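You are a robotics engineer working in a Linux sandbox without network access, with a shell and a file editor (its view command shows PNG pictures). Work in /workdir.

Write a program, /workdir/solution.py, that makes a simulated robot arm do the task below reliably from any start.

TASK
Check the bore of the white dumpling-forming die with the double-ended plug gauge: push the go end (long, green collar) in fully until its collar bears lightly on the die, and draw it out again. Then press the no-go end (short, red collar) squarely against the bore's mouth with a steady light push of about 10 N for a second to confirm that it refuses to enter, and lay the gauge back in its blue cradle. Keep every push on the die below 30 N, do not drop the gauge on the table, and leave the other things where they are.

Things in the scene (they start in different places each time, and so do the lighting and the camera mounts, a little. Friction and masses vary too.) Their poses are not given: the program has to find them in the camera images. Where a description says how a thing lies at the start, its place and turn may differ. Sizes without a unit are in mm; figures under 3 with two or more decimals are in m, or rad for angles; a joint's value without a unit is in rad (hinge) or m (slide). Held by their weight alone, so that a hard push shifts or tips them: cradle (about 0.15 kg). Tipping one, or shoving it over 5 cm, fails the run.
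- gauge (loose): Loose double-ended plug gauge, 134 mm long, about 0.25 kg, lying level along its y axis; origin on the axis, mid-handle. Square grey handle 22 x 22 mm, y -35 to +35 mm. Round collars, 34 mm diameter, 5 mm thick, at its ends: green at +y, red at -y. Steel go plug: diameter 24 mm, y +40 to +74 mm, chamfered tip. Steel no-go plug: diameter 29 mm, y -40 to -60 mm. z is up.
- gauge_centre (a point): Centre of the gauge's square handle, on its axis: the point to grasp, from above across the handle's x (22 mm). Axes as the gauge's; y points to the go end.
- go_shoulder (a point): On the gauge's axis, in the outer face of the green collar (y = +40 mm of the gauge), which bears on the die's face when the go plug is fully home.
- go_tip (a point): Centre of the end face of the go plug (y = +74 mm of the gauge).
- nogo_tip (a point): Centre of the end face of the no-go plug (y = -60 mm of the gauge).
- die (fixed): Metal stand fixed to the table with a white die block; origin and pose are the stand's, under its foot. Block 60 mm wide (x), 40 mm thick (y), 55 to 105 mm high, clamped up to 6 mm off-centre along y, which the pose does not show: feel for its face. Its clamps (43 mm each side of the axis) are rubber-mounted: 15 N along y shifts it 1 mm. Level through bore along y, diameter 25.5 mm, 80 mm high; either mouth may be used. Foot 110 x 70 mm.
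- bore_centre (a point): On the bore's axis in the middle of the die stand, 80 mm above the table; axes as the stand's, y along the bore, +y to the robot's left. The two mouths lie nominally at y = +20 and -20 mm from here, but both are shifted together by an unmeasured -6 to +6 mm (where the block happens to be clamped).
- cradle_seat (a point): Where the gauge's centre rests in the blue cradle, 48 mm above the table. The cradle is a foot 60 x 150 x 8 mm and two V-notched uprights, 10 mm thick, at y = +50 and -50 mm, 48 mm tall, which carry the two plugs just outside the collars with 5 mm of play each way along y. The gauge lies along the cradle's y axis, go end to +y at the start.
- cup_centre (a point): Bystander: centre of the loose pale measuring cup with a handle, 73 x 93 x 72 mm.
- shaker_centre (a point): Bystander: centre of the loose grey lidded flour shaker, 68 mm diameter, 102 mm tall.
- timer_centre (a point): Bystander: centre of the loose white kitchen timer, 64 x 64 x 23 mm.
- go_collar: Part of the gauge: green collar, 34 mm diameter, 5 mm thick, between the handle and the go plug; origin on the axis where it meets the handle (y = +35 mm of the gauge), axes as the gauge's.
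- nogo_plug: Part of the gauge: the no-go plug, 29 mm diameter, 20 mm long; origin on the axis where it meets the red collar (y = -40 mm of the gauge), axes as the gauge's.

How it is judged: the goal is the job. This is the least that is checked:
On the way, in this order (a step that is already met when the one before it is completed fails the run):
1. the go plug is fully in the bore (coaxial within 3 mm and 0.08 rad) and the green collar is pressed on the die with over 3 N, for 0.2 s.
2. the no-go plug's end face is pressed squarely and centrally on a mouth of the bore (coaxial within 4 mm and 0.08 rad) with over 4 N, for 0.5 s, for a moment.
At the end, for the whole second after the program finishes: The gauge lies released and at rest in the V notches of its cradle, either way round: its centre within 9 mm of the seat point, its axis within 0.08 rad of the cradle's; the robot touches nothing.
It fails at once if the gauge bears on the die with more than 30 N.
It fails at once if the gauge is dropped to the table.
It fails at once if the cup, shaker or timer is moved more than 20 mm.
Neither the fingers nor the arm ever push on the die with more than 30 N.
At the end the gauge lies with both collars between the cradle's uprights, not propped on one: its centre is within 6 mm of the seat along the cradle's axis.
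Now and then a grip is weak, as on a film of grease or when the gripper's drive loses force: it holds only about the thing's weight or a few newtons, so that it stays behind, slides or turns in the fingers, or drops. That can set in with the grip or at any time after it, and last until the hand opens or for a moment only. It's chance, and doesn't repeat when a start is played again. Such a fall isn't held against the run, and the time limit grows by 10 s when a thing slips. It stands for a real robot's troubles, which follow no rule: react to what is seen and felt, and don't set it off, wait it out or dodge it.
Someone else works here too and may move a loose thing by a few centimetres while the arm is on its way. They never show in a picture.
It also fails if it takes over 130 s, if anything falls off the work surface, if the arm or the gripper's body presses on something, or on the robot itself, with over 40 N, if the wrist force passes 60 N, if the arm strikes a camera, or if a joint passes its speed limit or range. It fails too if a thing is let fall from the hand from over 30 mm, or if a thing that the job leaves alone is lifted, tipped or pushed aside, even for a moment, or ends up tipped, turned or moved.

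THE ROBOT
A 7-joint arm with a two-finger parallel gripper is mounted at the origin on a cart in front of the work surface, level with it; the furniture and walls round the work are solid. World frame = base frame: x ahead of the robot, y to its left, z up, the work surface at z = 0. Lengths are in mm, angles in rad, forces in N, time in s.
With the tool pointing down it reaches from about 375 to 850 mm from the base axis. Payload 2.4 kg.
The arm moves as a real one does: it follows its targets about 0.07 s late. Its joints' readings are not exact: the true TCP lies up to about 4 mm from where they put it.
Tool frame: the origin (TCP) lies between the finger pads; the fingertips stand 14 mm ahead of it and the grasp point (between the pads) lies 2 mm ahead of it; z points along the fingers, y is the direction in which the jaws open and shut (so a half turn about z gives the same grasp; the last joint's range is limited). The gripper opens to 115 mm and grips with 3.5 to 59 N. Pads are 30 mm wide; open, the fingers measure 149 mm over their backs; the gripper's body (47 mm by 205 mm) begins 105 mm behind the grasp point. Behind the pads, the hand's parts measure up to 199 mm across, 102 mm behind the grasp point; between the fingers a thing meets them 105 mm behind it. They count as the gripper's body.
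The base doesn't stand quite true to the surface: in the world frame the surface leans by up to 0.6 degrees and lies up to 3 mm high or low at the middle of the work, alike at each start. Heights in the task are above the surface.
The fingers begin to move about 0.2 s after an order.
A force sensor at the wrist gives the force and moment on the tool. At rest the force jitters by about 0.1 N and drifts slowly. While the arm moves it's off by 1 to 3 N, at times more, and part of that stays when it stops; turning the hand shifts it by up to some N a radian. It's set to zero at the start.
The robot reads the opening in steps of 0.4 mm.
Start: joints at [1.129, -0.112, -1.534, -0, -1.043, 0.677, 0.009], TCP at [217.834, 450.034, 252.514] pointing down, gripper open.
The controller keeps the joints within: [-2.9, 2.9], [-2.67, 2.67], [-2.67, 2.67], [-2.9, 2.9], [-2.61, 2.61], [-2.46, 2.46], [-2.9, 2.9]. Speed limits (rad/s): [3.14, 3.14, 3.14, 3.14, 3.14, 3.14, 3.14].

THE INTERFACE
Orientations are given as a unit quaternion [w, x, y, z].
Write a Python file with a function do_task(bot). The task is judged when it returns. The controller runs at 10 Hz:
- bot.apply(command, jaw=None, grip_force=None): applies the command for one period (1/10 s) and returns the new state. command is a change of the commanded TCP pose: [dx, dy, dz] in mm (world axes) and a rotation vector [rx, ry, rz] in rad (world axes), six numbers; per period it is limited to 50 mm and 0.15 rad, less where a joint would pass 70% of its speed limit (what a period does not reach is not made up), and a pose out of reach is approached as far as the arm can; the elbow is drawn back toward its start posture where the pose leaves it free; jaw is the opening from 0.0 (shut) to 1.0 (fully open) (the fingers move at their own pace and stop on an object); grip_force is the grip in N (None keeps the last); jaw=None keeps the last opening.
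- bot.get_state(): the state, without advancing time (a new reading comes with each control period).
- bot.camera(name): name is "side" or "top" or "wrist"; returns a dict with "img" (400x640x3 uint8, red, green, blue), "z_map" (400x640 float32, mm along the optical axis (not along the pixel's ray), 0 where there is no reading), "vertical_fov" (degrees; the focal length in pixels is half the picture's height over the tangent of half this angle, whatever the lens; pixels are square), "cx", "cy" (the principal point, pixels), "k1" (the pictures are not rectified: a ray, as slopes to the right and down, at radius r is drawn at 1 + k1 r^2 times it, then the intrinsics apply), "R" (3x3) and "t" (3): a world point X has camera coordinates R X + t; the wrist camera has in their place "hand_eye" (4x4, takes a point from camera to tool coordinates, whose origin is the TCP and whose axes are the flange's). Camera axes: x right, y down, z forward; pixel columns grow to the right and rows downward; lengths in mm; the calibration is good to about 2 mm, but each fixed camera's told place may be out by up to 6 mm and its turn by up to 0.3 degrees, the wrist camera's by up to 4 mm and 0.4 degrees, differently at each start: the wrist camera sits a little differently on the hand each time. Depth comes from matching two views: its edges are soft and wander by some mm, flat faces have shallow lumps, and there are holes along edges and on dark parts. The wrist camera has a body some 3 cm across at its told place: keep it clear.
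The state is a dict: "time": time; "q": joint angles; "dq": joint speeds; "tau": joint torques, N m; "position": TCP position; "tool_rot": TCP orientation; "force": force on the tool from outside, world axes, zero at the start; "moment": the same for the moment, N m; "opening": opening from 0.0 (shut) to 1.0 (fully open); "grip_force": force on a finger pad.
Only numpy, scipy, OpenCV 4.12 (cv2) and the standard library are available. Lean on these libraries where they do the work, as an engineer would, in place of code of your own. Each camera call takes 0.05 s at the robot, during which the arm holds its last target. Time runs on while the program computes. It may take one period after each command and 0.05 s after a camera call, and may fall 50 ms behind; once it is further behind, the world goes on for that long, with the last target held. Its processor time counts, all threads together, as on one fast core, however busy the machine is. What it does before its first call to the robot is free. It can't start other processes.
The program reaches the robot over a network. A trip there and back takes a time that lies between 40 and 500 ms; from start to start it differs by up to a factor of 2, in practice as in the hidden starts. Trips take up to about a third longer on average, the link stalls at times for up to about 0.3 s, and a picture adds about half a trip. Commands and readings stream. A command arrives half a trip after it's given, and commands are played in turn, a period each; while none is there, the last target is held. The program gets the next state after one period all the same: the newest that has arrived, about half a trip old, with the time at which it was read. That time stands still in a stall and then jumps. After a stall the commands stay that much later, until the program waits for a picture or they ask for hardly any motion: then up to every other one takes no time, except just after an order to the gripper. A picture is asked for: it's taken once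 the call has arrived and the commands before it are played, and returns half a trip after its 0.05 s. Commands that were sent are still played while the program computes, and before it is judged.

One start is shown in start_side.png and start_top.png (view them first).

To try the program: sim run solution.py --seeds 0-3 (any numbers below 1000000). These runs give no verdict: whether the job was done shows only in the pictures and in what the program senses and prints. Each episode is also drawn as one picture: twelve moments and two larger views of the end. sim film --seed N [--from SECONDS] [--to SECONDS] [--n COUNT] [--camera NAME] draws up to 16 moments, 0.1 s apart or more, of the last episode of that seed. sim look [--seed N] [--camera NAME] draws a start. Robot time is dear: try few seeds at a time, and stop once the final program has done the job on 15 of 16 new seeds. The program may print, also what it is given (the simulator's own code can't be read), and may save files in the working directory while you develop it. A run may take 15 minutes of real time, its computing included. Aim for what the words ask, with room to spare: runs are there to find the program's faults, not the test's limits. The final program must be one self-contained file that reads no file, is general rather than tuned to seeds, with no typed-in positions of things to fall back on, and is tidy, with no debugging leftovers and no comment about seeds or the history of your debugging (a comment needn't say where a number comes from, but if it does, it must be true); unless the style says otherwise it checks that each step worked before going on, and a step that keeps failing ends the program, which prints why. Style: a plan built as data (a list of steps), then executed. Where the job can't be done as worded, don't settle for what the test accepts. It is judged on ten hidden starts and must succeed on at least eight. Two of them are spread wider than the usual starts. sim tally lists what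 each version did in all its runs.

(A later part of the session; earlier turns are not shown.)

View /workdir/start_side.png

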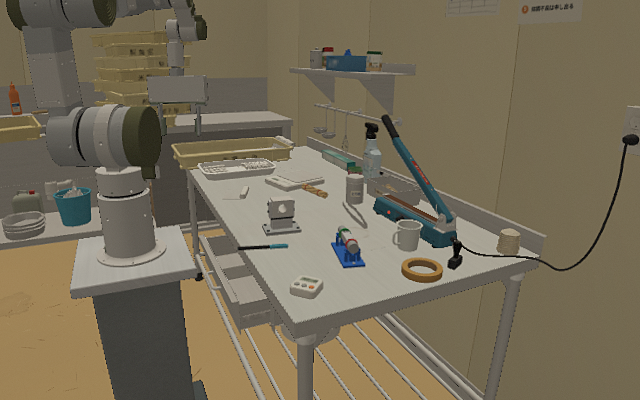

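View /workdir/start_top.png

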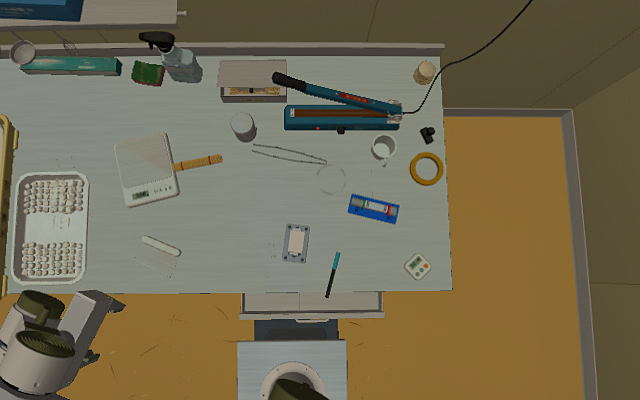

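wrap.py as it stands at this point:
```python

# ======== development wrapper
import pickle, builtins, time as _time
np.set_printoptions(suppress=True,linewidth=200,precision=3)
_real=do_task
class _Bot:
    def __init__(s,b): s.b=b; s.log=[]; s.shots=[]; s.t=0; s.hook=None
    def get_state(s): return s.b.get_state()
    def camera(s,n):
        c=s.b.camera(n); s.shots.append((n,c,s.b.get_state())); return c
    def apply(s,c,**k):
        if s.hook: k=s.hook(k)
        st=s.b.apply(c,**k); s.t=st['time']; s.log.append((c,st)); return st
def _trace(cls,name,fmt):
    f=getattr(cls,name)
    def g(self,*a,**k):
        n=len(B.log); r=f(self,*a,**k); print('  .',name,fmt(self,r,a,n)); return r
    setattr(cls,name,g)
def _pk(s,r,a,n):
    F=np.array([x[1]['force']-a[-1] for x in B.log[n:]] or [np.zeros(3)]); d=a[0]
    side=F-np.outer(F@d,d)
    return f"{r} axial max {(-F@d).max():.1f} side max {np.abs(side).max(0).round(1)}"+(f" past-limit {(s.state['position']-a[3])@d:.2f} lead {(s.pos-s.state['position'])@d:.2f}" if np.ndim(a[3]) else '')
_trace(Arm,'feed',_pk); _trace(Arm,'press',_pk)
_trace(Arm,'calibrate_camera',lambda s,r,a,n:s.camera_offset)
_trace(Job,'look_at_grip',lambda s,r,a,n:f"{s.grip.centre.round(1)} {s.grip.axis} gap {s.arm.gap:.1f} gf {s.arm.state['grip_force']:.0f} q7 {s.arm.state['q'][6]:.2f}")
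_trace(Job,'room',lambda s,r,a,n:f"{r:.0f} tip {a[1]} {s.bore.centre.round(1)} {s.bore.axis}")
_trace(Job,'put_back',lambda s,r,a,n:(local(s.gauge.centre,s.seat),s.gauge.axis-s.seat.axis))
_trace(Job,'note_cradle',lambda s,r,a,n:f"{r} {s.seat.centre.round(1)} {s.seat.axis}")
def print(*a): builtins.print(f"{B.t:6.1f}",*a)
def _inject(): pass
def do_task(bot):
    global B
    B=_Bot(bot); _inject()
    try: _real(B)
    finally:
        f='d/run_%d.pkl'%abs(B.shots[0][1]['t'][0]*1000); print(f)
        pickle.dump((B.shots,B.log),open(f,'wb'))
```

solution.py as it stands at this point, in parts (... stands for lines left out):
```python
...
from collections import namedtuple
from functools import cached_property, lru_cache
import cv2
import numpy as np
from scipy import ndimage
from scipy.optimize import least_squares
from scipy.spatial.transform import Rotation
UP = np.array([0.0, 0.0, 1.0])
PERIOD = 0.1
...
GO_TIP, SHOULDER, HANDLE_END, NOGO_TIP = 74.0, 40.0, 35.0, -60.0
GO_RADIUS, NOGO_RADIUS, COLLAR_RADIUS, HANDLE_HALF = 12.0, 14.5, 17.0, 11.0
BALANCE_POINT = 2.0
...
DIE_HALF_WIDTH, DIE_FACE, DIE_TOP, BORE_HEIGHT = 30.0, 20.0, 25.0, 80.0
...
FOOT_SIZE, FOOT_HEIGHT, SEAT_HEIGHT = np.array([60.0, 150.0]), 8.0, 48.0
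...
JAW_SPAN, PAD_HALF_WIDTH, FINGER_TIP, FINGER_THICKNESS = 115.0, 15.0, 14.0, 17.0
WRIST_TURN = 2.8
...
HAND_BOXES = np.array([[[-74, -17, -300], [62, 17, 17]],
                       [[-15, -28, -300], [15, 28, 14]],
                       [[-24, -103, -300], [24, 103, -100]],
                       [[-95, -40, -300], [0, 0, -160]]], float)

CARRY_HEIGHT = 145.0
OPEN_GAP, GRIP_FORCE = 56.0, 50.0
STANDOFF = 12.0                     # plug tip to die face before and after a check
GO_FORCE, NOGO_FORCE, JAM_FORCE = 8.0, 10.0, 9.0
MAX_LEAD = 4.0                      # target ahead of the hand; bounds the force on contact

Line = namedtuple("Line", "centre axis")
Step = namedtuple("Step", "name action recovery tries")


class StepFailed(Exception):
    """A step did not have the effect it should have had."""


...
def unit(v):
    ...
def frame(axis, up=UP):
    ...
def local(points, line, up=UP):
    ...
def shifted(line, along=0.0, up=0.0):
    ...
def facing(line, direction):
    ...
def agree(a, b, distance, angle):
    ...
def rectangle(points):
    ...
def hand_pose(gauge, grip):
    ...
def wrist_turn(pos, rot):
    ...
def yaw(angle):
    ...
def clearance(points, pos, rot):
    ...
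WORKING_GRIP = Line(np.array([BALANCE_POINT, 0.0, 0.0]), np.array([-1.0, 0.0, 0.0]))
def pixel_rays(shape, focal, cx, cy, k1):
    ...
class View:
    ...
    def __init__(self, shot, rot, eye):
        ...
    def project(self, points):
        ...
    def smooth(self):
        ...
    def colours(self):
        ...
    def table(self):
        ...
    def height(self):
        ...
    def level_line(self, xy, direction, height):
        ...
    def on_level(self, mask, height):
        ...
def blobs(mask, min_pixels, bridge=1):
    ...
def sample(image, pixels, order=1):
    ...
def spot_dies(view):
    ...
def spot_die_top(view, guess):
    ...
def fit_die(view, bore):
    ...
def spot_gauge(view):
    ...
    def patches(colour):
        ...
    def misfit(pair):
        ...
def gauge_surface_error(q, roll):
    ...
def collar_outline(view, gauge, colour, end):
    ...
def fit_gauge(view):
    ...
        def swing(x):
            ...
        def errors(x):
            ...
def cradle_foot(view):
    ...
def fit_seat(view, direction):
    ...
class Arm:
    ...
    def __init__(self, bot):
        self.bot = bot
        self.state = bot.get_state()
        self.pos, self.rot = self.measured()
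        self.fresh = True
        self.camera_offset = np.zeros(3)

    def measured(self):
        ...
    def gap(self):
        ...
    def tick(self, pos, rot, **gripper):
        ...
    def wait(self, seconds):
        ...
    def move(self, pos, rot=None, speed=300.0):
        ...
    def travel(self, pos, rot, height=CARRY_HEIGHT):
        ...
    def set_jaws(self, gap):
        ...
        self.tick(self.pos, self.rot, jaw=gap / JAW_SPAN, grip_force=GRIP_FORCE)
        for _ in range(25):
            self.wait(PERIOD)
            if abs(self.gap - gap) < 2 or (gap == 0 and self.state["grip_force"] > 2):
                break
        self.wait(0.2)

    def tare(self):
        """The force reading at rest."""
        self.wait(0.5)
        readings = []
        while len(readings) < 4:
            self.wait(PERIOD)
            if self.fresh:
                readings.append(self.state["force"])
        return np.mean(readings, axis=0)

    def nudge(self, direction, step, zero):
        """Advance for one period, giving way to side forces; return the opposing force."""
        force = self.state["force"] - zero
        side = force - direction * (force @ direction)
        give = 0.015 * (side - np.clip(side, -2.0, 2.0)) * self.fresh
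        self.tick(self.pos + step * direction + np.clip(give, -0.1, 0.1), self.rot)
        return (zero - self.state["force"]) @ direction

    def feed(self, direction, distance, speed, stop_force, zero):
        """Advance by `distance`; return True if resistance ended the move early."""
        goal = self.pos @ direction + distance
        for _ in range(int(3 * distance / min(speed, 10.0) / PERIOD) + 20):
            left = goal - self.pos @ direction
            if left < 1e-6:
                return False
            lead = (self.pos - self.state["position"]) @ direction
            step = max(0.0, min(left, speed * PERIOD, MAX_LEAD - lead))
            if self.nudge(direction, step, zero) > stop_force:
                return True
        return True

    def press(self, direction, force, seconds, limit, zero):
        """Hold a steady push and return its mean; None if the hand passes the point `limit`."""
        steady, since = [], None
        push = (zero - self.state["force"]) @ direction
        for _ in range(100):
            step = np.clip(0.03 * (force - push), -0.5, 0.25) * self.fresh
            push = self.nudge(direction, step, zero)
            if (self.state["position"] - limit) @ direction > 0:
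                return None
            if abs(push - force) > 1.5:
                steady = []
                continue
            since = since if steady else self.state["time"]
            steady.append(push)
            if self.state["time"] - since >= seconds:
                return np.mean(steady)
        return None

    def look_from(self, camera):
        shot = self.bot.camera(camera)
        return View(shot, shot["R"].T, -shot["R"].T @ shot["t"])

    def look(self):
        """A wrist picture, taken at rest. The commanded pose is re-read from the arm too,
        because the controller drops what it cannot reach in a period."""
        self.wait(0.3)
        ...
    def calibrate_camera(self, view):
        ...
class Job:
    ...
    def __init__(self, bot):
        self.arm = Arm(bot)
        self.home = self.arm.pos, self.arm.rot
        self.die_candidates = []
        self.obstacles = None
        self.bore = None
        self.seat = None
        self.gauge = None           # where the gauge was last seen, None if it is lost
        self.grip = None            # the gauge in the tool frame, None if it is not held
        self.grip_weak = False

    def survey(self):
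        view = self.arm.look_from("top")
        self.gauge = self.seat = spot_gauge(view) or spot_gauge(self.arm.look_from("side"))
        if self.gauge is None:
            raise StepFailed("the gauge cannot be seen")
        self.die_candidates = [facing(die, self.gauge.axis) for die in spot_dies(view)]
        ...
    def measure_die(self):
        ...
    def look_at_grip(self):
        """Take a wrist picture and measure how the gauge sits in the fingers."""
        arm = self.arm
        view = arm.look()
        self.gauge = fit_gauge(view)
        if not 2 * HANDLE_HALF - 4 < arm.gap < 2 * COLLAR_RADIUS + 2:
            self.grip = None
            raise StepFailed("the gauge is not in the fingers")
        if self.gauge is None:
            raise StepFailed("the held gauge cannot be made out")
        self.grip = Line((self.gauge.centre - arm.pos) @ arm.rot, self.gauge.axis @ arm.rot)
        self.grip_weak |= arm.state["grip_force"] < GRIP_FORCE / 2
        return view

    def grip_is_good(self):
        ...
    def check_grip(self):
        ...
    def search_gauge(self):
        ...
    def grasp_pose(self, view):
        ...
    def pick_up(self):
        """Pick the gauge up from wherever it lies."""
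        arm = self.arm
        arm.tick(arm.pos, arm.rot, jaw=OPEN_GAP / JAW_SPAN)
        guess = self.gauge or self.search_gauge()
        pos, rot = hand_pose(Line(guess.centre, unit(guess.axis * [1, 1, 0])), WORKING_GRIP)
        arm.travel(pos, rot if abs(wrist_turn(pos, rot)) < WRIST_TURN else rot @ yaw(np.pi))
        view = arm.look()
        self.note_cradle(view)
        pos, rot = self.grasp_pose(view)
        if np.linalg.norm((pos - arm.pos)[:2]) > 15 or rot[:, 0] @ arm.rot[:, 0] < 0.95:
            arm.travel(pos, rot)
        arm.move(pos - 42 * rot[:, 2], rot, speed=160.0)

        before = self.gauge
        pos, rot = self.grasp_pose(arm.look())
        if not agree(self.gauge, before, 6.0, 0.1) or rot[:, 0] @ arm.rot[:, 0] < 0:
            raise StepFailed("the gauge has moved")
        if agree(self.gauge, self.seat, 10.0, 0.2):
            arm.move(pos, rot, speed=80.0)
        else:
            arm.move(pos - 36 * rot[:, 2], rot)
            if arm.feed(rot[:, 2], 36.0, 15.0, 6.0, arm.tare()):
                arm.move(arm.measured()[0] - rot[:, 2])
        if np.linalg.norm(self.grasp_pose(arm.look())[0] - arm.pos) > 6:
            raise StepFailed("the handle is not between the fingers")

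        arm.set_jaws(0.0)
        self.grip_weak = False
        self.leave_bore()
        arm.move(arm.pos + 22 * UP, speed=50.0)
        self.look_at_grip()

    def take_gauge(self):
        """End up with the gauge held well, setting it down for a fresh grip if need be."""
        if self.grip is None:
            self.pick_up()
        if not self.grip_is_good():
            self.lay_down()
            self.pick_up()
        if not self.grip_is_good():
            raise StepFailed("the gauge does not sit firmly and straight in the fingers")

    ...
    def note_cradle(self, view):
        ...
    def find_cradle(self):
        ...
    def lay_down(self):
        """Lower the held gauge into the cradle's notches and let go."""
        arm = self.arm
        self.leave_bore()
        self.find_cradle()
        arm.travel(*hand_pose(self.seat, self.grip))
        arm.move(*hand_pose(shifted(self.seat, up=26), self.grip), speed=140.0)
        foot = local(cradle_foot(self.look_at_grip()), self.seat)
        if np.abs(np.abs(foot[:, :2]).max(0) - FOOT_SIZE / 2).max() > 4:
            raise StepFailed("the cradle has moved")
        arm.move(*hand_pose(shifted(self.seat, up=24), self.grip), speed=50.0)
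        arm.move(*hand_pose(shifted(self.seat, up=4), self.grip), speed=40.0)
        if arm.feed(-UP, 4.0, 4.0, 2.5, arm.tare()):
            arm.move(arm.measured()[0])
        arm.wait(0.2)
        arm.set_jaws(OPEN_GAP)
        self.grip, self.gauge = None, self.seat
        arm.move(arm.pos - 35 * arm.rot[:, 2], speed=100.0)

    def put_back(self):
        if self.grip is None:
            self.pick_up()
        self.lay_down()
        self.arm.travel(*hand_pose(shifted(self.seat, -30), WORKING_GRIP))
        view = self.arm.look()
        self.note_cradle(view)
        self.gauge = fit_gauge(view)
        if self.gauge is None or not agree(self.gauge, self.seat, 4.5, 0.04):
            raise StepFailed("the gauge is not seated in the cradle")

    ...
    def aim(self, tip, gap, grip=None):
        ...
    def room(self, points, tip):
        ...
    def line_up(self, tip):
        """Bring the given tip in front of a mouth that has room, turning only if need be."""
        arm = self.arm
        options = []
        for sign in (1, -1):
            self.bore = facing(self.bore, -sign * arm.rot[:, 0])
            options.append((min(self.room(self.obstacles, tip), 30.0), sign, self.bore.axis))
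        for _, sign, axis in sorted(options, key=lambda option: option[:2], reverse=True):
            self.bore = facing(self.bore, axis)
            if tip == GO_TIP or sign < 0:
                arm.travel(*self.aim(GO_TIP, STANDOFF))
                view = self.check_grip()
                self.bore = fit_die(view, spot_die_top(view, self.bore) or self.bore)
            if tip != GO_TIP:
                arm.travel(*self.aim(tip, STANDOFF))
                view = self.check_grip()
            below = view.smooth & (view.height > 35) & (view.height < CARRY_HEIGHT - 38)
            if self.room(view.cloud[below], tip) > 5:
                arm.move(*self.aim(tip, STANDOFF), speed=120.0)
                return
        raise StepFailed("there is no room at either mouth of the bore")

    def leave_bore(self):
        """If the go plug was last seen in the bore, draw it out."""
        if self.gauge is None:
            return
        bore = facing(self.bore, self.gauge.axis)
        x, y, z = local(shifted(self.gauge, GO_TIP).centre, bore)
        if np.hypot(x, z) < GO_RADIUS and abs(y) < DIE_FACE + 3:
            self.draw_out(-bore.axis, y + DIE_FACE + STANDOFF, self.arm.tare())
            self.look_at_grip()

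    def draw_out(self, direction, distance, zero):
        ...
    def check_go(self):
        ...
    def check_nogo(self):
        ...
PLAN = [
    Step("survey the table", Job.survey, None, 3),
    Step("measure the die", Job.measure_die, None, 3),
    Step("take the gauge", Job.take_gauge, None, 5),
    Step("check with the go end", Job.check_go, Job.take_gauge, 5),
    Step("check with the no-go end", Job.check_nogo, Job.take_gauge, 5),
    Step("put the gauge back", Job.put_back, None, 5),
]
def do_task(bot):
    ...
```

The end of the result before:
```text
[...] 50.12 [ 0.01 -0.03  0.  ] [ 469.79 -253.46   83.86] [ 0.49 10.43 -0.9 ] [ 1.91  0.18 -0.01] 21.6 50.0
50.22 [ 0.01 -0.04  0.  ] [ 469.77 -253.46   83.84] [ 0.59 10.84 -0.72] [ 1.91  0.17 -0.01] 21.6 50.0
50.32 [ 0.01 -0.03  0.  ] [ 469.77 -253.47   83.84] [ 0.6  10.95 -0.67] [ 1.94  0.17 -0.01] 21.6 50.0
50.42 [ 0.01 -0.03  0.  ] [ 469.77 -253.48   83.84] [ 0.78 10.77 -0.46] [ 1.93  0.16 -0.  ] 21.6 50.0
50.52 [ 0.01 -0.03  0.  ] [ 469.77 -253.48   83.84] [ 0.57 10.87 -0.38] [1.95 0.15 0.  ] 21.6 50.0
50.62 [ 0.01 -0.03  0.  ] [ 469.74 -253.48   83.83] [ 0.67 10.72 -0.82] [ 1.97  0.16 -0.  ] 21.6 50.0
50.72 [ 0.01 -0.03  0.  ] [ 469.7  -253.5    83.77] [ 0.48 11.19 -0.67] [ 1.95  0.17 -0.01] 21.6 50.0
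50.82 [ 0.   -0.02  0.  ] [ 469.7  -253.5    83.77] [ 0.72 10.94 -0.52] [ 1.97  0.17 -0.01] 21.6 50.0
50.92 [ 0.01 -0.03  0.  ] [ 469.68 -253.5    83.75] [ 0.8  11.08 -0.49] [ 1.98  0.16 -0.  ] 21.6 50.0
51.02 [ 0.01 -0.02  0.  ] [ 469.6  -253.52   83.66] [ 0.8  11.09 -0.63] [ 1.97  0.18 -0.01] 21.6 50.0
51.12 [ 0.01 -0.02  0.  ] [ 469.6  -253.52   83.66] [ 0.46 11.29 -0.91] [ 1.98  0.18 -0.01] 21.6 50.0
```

```bash
cd /workdir; cat > p.py <<'E'
s=open('solution.py').read()
def r(a,b):
    global s
    assert s.count(a)==1,(s.count(a),a); s=s.replace(a,b)
def between(a,b,new):
    global s
    i=s.index(a); j=s.index(b,i) if b else len(s); s=s[:i]+new+s[j:]
E
cat > p1.py <<'E'
exec(open('p.py').read())
r('''MAX_LEAD = 4.0                      # target ahead of the hand; bounds the force on contact
''','')
r('"name action recovery tries"','"name actions tries"')
r('''        self.fresh = True
''','''        self.fresh = True           # whether the last period brought a new reading
        self.zero = np.zeros(3)
''')
between('    def tare(self):','    def look_from','''    def tare(self):
        """Take the force reading at rest as zero."""
        self.wait(0.5)
        readings = []
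        while len(readings) < 4:
            self.wait(PERIOD)
            if self.fresh:
                readings.append(self.state["force"])
        self.zero = np.mean(readings, axis=0)

    def resistance(self, direction):
        return (self.zero - self.state["force"]) @ direction

    def nudge(self, direction, step):
        """Advance for one period, giving way to side forces."""
        side = self.state["force"] - self.zero + direction * self.resistance(direction)
        give = 0.015 * (side - np.clip(side, -2.5, 2.5)) * self.fresh
        self.tick(self.pos + step * direction + np.clip(give, -0.1, 0.1), self.rot)

    def feed(self, direction, distance, speed, stop_force, max_lead=4.0):
        """Advance by `distance`; return True if resistance ended the move early.

        The target stays within `max_lead` of the last reading, which bounds the force
        of a contact however late the readings come.
        """
        goal = self.pos @ direction + distance
        for _ in range(int(4 * distance / speed / PERIOD) + 20):
            left = goal - self.pos @ direction
            if left < 0.01:
                return False
            lead = (self.pos - self.state["position"]) @ direction
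            self.nudge(direction, max(0.0, min(left, speed * PERIOD, max_lead - lead)))
            if self.resistance(direction) > stop_force:
                break
        return True

    def press(self, direction, force, seconds, limit):
        """Hold a steady push and return its mean; None if the hand passes the point `limit`."""
        steady = {}
        for _ in range(100):
            step = np.clip(0.05 * (force - self.resistance(direction)), -0.5, 0.25)
            self.nudge(direction, step * self.fresh)
            if (self.state["position"] - limit) @ direction > 0:
                break
            steady[self.state["time"]] = self.resistance(direction)
            if abs(self.resistance(direction) - force) > 1.2:
                steady.clear()
            elif max(steady) - min(steady) >= seconds:
                return np.mean(list(steady.values()))
        return None

''')
r('''        self.grip = Line((self.gauge.centre - arm.pos) @ arm.rot, self.gauge.axis @ arm.rot)
        self.grip_weak |= arm.state["grip_force"] < GRIP_FORCE / 2
''','''        grip = Line((self.gauge.centre - arm.pos) @ arm.rot, self.gauge.axis @ arm.rot)
        slipped = self.grip is not None and not agree(grip, self.grip, 2.0, 0.04)
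        self.grip_weak |= slipped or arm.state["grip_force"] < GRIP_FORCE / 2
        self.grip = grip
''')
r('''            if arm.feed(rot[:, 2], 36.0, 15.0, 6.0, arm.tare()):''','''            arm.tare()
            if arm.feed(rot[:, 2], 36.0, 12.0, 6.0):''')
r('''        self.grip_weak = False
        self.leave_bore()
        arm.move(arm.pos + 22 * UP, speed=50.0)
''','''        self.grip_weak = False
        if self.depth_in_bore(self.gauge) is not None:
            self.look_at_grip()
            self.leave_bore()
        arm.move(arm.pos + 2 * UP)      # lets the joints break free without dragging the cradle
        arm.wait(0.6)
        arm.move(arm.pos + 20 * UP, speed=40.0)
''')
r('''        if arm.feed(-UP, 4.0, 4.0, 2.5, arm.tare()):''','''        arm.tare()
        if arm.feed(-UP, 4.0, 4.0, 2.5):''')
r('''        """Pick the gauge up from wherever it lies."""
''','''        """Pick the gauge up from wherever it lies, unless it is held already."""
        if self.grip is not None:
            return
''')
r('''        if self.grip is None:
            self.pick_up()
        if not''','''        self.pick_up()
        if not''')
r('''        if self.grip is None:
            self.pick_up()
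        self.lay_down()
''','')
r('def put_back','def check_seated')
r('''            options.append((min(self.room(self.obstacles, tip), 30.0), sign, self.bore.axis))
''','''            easy = abs(wrist_turn(*self.aim(tip, STANDOFF))) < WRIST_TURN
            merit = min(self.room(self.obstacles, tip), 30.0 if easy else 20.0)
            options.append((merit, sign, self.bore.axis))
''')
between('    def leave_bore',None,'''    def depth_in_bore(self, gauge):
        """How far the go tip is inside the bore; None if it is clear of it."""
        x, y, z = local(shifted(gauge, GO_TIP).centre, facing(self.bore, gauge.axis))
        return y + DIE_FACE if np.hypot(x, z) < GO_RADIUS and abs(y) < DIE_FACE + 5 else None

    def leave_bore(self):
        """Draw the held gauge back until its go plug is seen clear of the bore."""
        arm = self.arm
        for _ in range(4):
            gauge = Line(arm.pos + arm.rot @ self.grip.centre, arm.rot @ self.grip.axis)
            depth = self.depth_in_bore(gauge)
            if depth is None:
                return
            outward = facing(self.bore, -gauge.axis).axis
            arm.feed(outward, depth + STANDOFF, 16.0, 1.5 * JAM_FORCE, max_lead=7.0)
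            self.look_at_grip()
        raise StepFailed("the go plug sticks in the bore")

    def push_go_home(self):
        arm = self.arm
        self.line_up(GO_TIP)
        self.bore = fit_die(self.check_grip(), self.bore)
        inward, length = self.bore.axis, GO_TIP - SHOULDER
        home = self.aim(GO_TIP, -length)[0]
        arm.move(*self.aim(GO_TIP, 2.0), speed=30.0)
        arm.tare()

        jammed = (arm.feed(inward, 6.0, 4.0, JAM_FORCE)
                  or arm.feed(inward, length - 4.0, 10.0, JAM_FORCE))
        push = None if jammed else arm.press(inward, GO_FORCE, 0.6, home + 3.5 * inward)
        short = (home - arm.state["position"]) @ inward
        if jammed or short > 1.0:
            raise StepFailed(f"the go plug stopped {short:.1f} mm short of home")
        if push is None:
            self.grip_weak = True
            raise StepFailed("the collar could not be held against the die")
        print(f"go end: fully in, collar pressed with {push:.1f} N")

    def press_nogo(self):
        arm = self.arm
        self.line_up(NOGO_TIP)
        self.check_grip()
        inward, grip = -self.bore.axis, self.grip
        touch = self.aim(NOGO_TIP, 0.0)[0]
        arm.move(*self.aim(NOGO_TIP, 2.5), speed=30.0)
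        arm.tare()

        arm.feed(inward, 3.0, 4.0, 3.0)
        push = arm.press(inward, NOGO_FORCE, 1.2, touch + 4.0 * inward)
        arm.move(*self.aim(NOGO_TIP, STANDOFF), speed=40.0)
        self.look_at_grip()
        if not agree(self.grip, grip, 2.0, 0.04):
            raise StepFailed("the gauge slipped in the fingers during the push")
        if push is None:
            self.grip_weak = True
            raise StepFailed("the no-go plug met no steady resistance at the mouth")
        print(f"no-go end: refused to enter at {push:.1f} N")


# A failed step is tried again from its first action. pick_up, take_gauge and leave_bore
# do nothing when their aim is already met, so they also serve as the recovery from a slip.
PLAN = [
    Step("survey the table", [Job.survey], 3),
    Step("measure the die", [Job.measure_die], 3),
    Step("take the gauge", [Job.take_gauge], 5),
    Step("push the go end home", [Job.take_gauge, Job.leave_bore, Job.push_go_home], 6),
    Step("draw the go end out", [Job.pick_up, Job.leave_bore], 4),
    Step("press the no-go end on the mouth", [Job.take_gauge, Job.press_nogo], 6),
    Step("lay the gauge in its cradle", [Job.pick_up, Job.lay_down, Job.check_seated], 6),
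]


def do_task(bot):
    job = Job(bot)
    for step in PLAN:
        for attempt in range(1, step.tries + 1):
            try:
                for action in step.actions:
                    action(job)
                break
            except StepFailed as reason:
                print(f"{step.name}, try {attempt}: {reason}")
        else:
            print(f"stopped: could not {step.name}")
            return
    print("done: the bore passes and the gauge is back in its cradle")
''')
open('solution.py','w').write(s)
w=open('wrap.py').read()
w=w.replace("x[1]['force']-a[-1]","x[1]['force']-s.zero").replace("'put_back'","'check_seated'").replace("def print(*a)","PLAN[-1].actions[-1]=Job.check_seated\ndef print(*a)")
open('wrap.py','w').write(w)
E
python3 p1.py; cat solution.py wrap.py > dev.py; sim run dev.py --seeds 2-7 > o.txt; grep -v -e calibrate -e 'feed False' -e 'room [0-9][0-9][0-9]' o.txt
```

```text
seed 2: ran (62.34 s, 0.06 s of it while the program computed)
  peaks (forces smoothed over 0.04 s; joint_speed as a share of its limit): {'wrist_N': 10.59, 'joint_speed': 0.23}
  printed:
       7.4   . note_cradle True [ 530.  -180.8   51.3] [ 0.352  0.936 -0.009]
      15.0   . look_at_grip [1.7 0.4 0.4] [-1.    -0.     0.003] gap 21.6 gf 50 q7 -1.52
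      18.3   . look_at_grip [1.7 0.5 0.3] [-1.     0.001  0.003] gap 21.6 gf 50 q7 -1.21
      20.2   . look_at_grip [1.7 0.4 0.3] [-1.     0.001  0.004] gap 21.6 gf 50 q7 -1.21
      29.1   . press 7.470966668652309 axial max 8.0 side max [1.3 0.3 2.2] past-limit -2.68 lead 2.54
      29.1 go end: fully in, collar pressed with 7.5 N
      33.7   . look_at_grip [1.7 0.5 0.3] [-1.     0.001  0.003] gap 21.6 gf 50 q7 -1.21
      36.6   . look_at_grip [1.8 0.5 0.4] [-1.     0.001  0.004] gap 21.6 gf 50 q7 -0.88
      38.7   . look_at_grip [1.8 0.5 0.4] [-1.    -0.001  0.004] gap 21.6 gf 50 q7 -0.88
      44.4   . press 9.426077184409339 axial max 9.8 side max [2.  0.4 1.2] past-limit -3.94 lead 4.10
      46.2   . look_at_grip [1.8 0.5 0.4] [-1.    -0.002  0.002] gap 21.6 gf 50 q7 -0.88
      46.2 no-go end: refused to enter at 9.4 N
      50.6   . look_at_grip [1.7 0.5 0.3] [-1.     0.001  0.004] gap 21.6 gf 50 q7 -1.64
      50.6   . note_cradle True [ 528.2 -180.    51.6] [ 0.347  0.938 -0.008]
      53.3   . look_at_grip [1.7 0.4 0.3] [-1.     0.001  0.004] gap 21.6 gf 50 q7 -1.53
      60.7   . note_cradle True [ 527.4 -179.8   50.6] [ 0.35   0.937 -0.008]
      60.7   . check_seated (array([-0.074, -0.082, -0.104]), array([-0.004,  0.001, -0.001]))
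      60.7 done: the bore passes and the gauge is back in its cradle
      60.7 d/run_36331.pkl
seed 3: ran (86.04 s, 0.06 s of it while the program computed)
  peaks (forces smoothed over 0.04 s; joint_speed as a share of its limit): {'wrist_N': 9.87, 'joint_speed': 0.27}
  printed:
       8.5   . note_cradle True [ 449.2 -325.2   54.4] [ 0.268  0.963 -0.011]
      15.9   . look_at_grip [1.8 0.3 0.2] [-1.     0.     0.001] gap 21.6 gf 50 q7 -1.90
      15.9   . room 94 tip 74.0 [582.5   0.4  82.9] [-0.041  0.999 -0.01 ]
      19.2   . look_at_grip [1.8 0.3 4.8] [-1.     0.001  0.016] gap 21.6 gf 50 q7 -1.77
      19.2 push the go end home, try 1: the gauge has slipped in the fingers
      22.0   . look_at_grip [1.8 0.3 4.8] [-1.     0.002  0.016] gap 21.6 gf 50 q7 -2.06
      22.0   . note_cradle True [ 447.2 -324.7   54.4] [ 0.266  0.964 -0.013]
      24.5   . look_at_grip [1.8 0.3 4.8] [-1.     0.001  0.016] gap 21.6 gf 50 q7 -1.92
      31.9   . note_cradle True [ 446.9 -322.3   53.4] [ 0.267  0.964 -0.011]
      39.3   . look_at_grip [1.7 0.3 0.2] [-1.     0.002  0.003] gap 21.6 gf 50 q7 -1.90
      39.3   . room 94 tip 74.0 [582.5   0.4  82.9] [-0.041  0.999 -0.01 ]
      42.7   . look_at_grip [1.7 0.3 0.2] [-1.     0.001  0.004] gap 21.6 gf 50 q7 -1.77
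      42.7   . room 69 tip 74.0 [583.    0.8  83.2] [-0.04   0.999 -0.01 ]
      44.6   . look_at_grip [1.7 0.3 0.3] [-1.     0.002  0.002] gap 21.6 gf 50 q7 -1.77
      53.4   . press 7.501085390769157 axial max 7.7 side max [0.7 0.  0.4] past-limit -3.54 lead 2.74
      53.4 go end: fully in, collar pressed with 7.5 N
      57.9   . look_at_grip [1.7 0.3 0.3] [-1.     0.001  0.001] gap 21.6 gf 50 q7 -1.77
      57.9   . room 93 tip -60.0 [583.2   1.3  83.4] [ 0.042 -0.999  0.01 ]
      60.8   . look_at_grip [1.7 0.4 0.3] [-1.    -0.002  0.001] gap 21.6 gf 50 q7 -1.44
      62.7   . look_at_grip [1.8 0.4 0.3] [-1.    -0.001  0.002] gap 21.6 gf 50 q7 -1.44
      68.2   . press 9.44150779367035 axial max 9.9 side max [1.4 0.  1.7] past-limit -3.12 lead 3.39
      70.0   . look_at_grip [1.7 0.3 0.2] [-1.     0.001  0.003] gap 21.6 gf 50 q7 -1.44
      70.0 no-go end: refused to enter at 9.4 N
      74.5   . look_at_grip [1.7 0.3 0.2] [-1.     0.002  0.001] gap 21.6 gf 50 q7 -2.05
      74.5   . note_cradle True [ 445.6 -323.7   54.3] [ 0.272  0.962 -0.013]
      77.0   . look_at_grip [1.7 0.3 0.2] [-1.     0.001  0.001] gap 21.6 gf 50 q7 -1.90
      84.4   . note_cradle True [ 445.3 -324.2   54.5] [ 0.276  0.961 -0.013]
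      84.4   . check_seated (array([ 0.18 , -0.213,  0.266]), array([-0.001,  0.   , -0.001]))
      84.4 done: the bore passes and the gauge is back in its cradle
      84.4 d/run_46571.pkl
seed 4: ran (64.05 s, 0.05 s of it while the program computed)
  peaks (forces smoothed over 0.04 s; joint_speed as a share of its limit): {'wrist_N': 10.22, 'joint_speed': 0.26}
  printed:
      10.3   . note_cradle True [591.1 196.   46.3] [ 0.252  0.968 -0.01 ]
      17.8   . look_at_grip [2.2 0.3 0.5] [-1.     0.002  0.006] gap 21.6 gf 50 q7 -0.98
      17.8   . room 93 tip 74.0 [ 568.5 -232.6   81.5] [ 0.203  0.979 -0.01 ]
      17.8   . room 86 tip 74.0 [ 568.5 -232.6   81.5] [-0.203 -0.979  0.01 ]
      22.5   . look_at_grip [2.1 0.3 0.6] [-1.     0.002  0.004] gap 21.6 gf 50 q7 -1.90
      22.5   . room 79 tip 74.0 [ 568.4 -233.1   81.6] [ 0.206  0.979 -0.011]
      24.4   . look_at_grip [2.1 0.3 0.6] [-1.     0.003  0.004] gap 21.6 gf 50 q7 -1.90
      32.6   . press 7.535850934943445 axial max 8.0 side max [1.1 0.2 0.6] past-limit -2.48 lead 1.88
      32.6 go end: fully in, collar pressed with 7.5 N
      37.2   . look_at_grip [2.1 0.3 0.6] [-1.     0.002  0.005] gap 21.6 gf 50 q7 -1.90
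      37.2   . room 87 tip -60.0 [ 568.6 -233.2   81.4] [ 0.202  0.979 -0.011]
      37.2   . room 96 tip -60.0 [ 568.6 -233.2   81.4] [-0.202 -0.979  0.011]
      40.1   . look_at_grip [2.1 0.3 0.6] [-1.     0.     0.003] gap 21.6 gf 50 q7 -1.59
      40.1   . room 77 tip -60.0 [ 568.6 -233.2   81.4] [ 0.202  0.979 -0.011]
      42.0   . look_at_grip [2.1 0.4 0.5] [-1.     0.     0.005] gap 21.6 gf 50 q7 -1.59
      47.2   . press 9.520354012532831 axial max 9.8 side max [0.5 0.1 0.4] past-limit -4.22 lead 3.81
      48.9   . look_at_grip [2.1 0.4 0.6] [-1.     0.001  0.004] gap 21.6 gf 50 q7 -1.59
      48.9 no-go end: refused to enter at 9.5 N
      52.5   . look_at_grip [2.2 0.3 0.6] [-1.     0.     0.005] gap 21.6 gf 50 q7 -1.01
      52.5   . note_cradle True [590.4 196.2  46.9] [ 0.248  0.969 -0.009]
      55.1   . look_at_grip [2.1 0.3 0.5] [-1.     0.002  0.007] gap 21.6 gf 50 q7 -0.99
      62.5   . note_cradle True [589.4 196.   46.1] [ 0.244  0.97  -0.01 ]
      62.5   . check_seated (array([ 0.322, -0.267, -0.111]), array([ 0.004, -0.001,  0.001]))
      62.5 done: the bore passes and the gauge is back in its cradle
      62.5 d/run_42143.pkl
seed 5: ran (61.38 s, 0.07 s of it while the program computed)
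  peaks (forces smoothed over 0.04 s; joint_speed as a share of its limit): {'wrist_N': 10.15, 'joint_speed': 0.3}
  printed:
       9.8   . note_cradle True [594.7  -6.2  47.8] [ 0.358  0.934 -0.009]
      17.0   . look_at_grip [2.4 0.5 0.3] [-1.    -0.01   0.005] gap 21.6 gf 50 q7 -1.20
      21.3   . look_at_grip [2.2 0.1 0.3] [-1.     0.001  0.003] gap 21.6 gf 50 q7 -2.20
      23.1   . look_at_grip [2.2 0.1 0.2] [-1.     0.002  0.006] gap 21.6 gf 50 q7 -2.19
      31.4   . press 7.420074700220395 axial max 7.7 side max [1.8 0.2 1.1] past-limit -3.29 lead 2.51
      31.4 go end: fully in, collar pressed with 7.4 N
      35.8   . look_at_grip [2.2 0.  0.2] [-1.     0.001  0.005] gap 21.6 gf 50 q7 -2.19
      38.6   . look_at_grip [2.4 0.6 0.2] [-1.    -0.011  0.005] gap 21.6 gf 50 q7 -1.87
      40.5   . look_at_grip [2.3 0.3 0.2] [-1.    -0.004  0.004] gap 21.6 gf 50 q7 -1.88
      45.5   . press 9.739624969584412 axial max 10.2 side max [1.1 0.1 2.5] past-limit -3.32 lead 2.59
      47.1   . look_at_grip [2.3 0.3 0.2] [-1.    -0.003  0.004] gap 21.6 gf 50 q7 -1.88
      47.1 no-go end: refused to enter at 9.7 N
      50.0   . look_at_grip [2.4 0.3 0.2] [-1.    -0.006  0.005] gap 21.6 gf 50 q7 -1.27
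      50.0   . note_cradle True [593.4  -5.6  48. ] [ 0.358  0.934 -0.009]
      52.6   . look_at_grip [2.4 0.6 0.2] [-1.    -0.01   0.006] gap 21.6 gf 50 q7 -1.20
      59.8   . note_cradle True [593.3  -6.1  47.7] [ 0.353  0.936 -0.01 ]
      59.8   . check_seated (array([0.101, 0.331, 0.091]), array([ 0.001, -0.   ,  0.001]))
      59.8 done: the bore passes and the gauge is back in its cradle
      59.8 d/run_45123.pkl
seed 6: ran (68.3 s, 0.06 s of it while the program computed)
  peaks (forces smoothed over 0.04 s; joint_speed as a share of its limit): {'wrist_N': 9.87, 'joint_speed': 0.42}
  printed:
       9.6   . note_cradle True [541.5  33.6  52. ] [ 0.132  0.991 -0.012]
      16.8   . look_at_grip [1.9 0.4 0.3] [-1.     0.004  0.004] gap 21.6 gf 50 q7 -1.35
      16.8   . room 12 tip 74.0 [ 652.5 -220.    85.7] [ 0.06   0.998 -0.011]
      16.8   . room 48 tip 74.0 [ 652.5 -220.    85.7] [-0.06  -0.998  0.011]
      22.4   . look_at_grip [1.9 0.4 0.4] [-1.     0.003  0.005] gap 21.6 gf 50 q7 1.48
      22.4   . room 87 tip 74.0 [ 655.2 -220.    85.4] [-0.061 -0.998  0.004]
      24.3   . look_at_grip [1.9 0.4 0.4] [-1.     0.004  0.006] gap 21.6 gf 50 q7 1.48
      33.0   . press 7.561881261854118 axial max 7.8 side max [0.9 0.1 2. ] past-limit -3.17 lead 2.59
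      33.0 go end: fully in, collar pressed with 7.6 N
      37.3   . look_at_grip [1.9 0.4 0.5] [-1.     0.005  0.004] gap 21.6 gf 50 q7 1.48
      37.3   . room 13 tip -60.0 [ 655.2 -220.2   85.6] [-0.06  -0.998  0.004]
      37.3   . room 45 tip -60.0 [ 655.2 -220.2   85.6] [ 0.06   0.998 -0.004]
      42.9   . look_at_grip [1.9 0.5 0.4] [-1.     0.005  0.004] gap 21.6 gf 50 q7 -1.96
      45.0   . look_at_grip [1.9 0.6 0.5] [-1.     0.     0.003] gap 21.6 gf 50 q7 -1.68
      45.0   . room 87 tip -60.0 [ 652.2 -219.8   85.1] [ 0.06   0.998 -0.011]
      46.8   . look_at_grip [1.9 0.5 0.4] [-1.     0.004  0.005] gap 21.6 gf 50 q7 -1.69
      52.0   . press 9.54224263377011 axial max 9.9 side max [0.7 0.  1.5] past-limit -3.68 lead 3.41
      53.7   . look_at_grip [1.9 0.4 0.4] [-1.     0.004  0.004] gap 21.6 gf 50 q7 -1.68
      53.7 no-go end: refused to enter at 9.5 N
      56.7   . look_at_grip [2.  0.4 0.4] [-1.     0.004  0.004] gap 21.6 gf 50 q7 -1.45
      56.7   . note_cradle True [538.4  33.9  50.2] [ 0.132  0.991 -0.012]
      59.2   . look_at_grip [2.  0.4 0.4] [-1.     0.005  0.005] gap 21.6 gf 50 q7 -1.35
      62.4   . feed True axial max 3.3 side max [0.6 0.4 0. ]
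      66.7   . note_cradle True [537.3  33.5  51.7] [ 0.138  0.99  -0.012]
      66.7   . check_seated (array([ 0.226, -0.147,  0.146]), array([ 0.001, -0.   ,  0.   ]))
      66.7 done: the bore passes and the gauge is back in its cradle
      66.7 d/run_75746.pkl
seed 7: ran (64.64 s, 0.06 s of it while the program computed)
  peaks (forces smoothed over 0.04 s; joint_speed as a share of its limit): {'wrist_N': 10.35, 'joint_speed': 0.28}
  printed:
       8.0   . note_cradle True [ 497.2 -252.5   53.8] [-0.255  0.967 -0.011]
      15.7   . look_at_grip [1.5 0.1 0.3] [-1.     0.005  0.004] gap 21.6 gf 50 q7 -2.28
      19.4   . look_at_grip [1.5 0.2 0.3] [-1.     0.005  0.003] gap 21.6 gf 50 q7 -1.26
      21.4   . look_at_grip [1.5 0.2 0.3] [-1.     0.003  0.004] gap 21.6 gf 50 q7 -1.26
      30.9   . press 8.063167461790634 axial max 8.6 side max [1.2 0.1 2.1] past-limit -2.70 lead 2.42
      30.9 go end: fully in, collar pressed with 8.1 N
      35.8   . look_at_grip [1.5 0.2 0.3] [-1.     0.005  0.005] gap 21.6 gf 50 q7 -1.26
      38.8   . look_at_grip [1.5 0.3 0.3] [-1.     0.001  0.002] gap 21.6 gf 50 q7 -0.90
      40.8   . look_at_grip [1.5 0.3 0.3] [-1.     0.003  0.004] gap 21.6 gf 50 q7 -0.91
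      46.1   . press 9.35869054313039 axial max 9.7 side max [2.1 0.3 1.1] past-limit -3.86 lead 3.83
      47.9   . look_at_grip [1.5 0.3 0.3] [-1.     0.002  0.006] gap 21.6 gf 50 q7 -0.90
      47.9 no-go end: refused to enter at 9.4 N
      52.9   . look_at_grip [1.5 0.2 0.3] [-1.     0.005  0.004] gap 21.6 gf 50 q7 -2.44
      52.9   . note_cradle True [ 496.1 -252.9   53.8] [-0.26   0.965 -0.012]
      55.5   . look_at_grip [1.5 0.2 0.4] [-1.     0.004  0.003] gap 21.6 gf 50 q7 -2.28
      63.0   . note_cradle True [ 496.4 -252.7   53.8] [-0.254  0.967 -0.012]
      63.0   . check_seated (array([-0.008, -1.117,  0.035]), array([-0.001, -0.   , -0.003]))
      63.0 done: the bore passes and the gauge is back in its cradle
      63.0 d/run_70958.pkl
seed 2 drawn, picture: /workdir/pics/film_17_2.png
seed 3 drawn, picture: /workdir/pics/film_17_3.png
seed 4 drawn, picture: /workdir/pics/film_17_4.png
seed 5 drawn, picture: /workdir/pics/film_17_5.png
seed 6 drawn, picture: /workdir/pics/film_17_6.png
seed 7 drawn, picture: /workdir/pics/film_17_7.png
6 run
```

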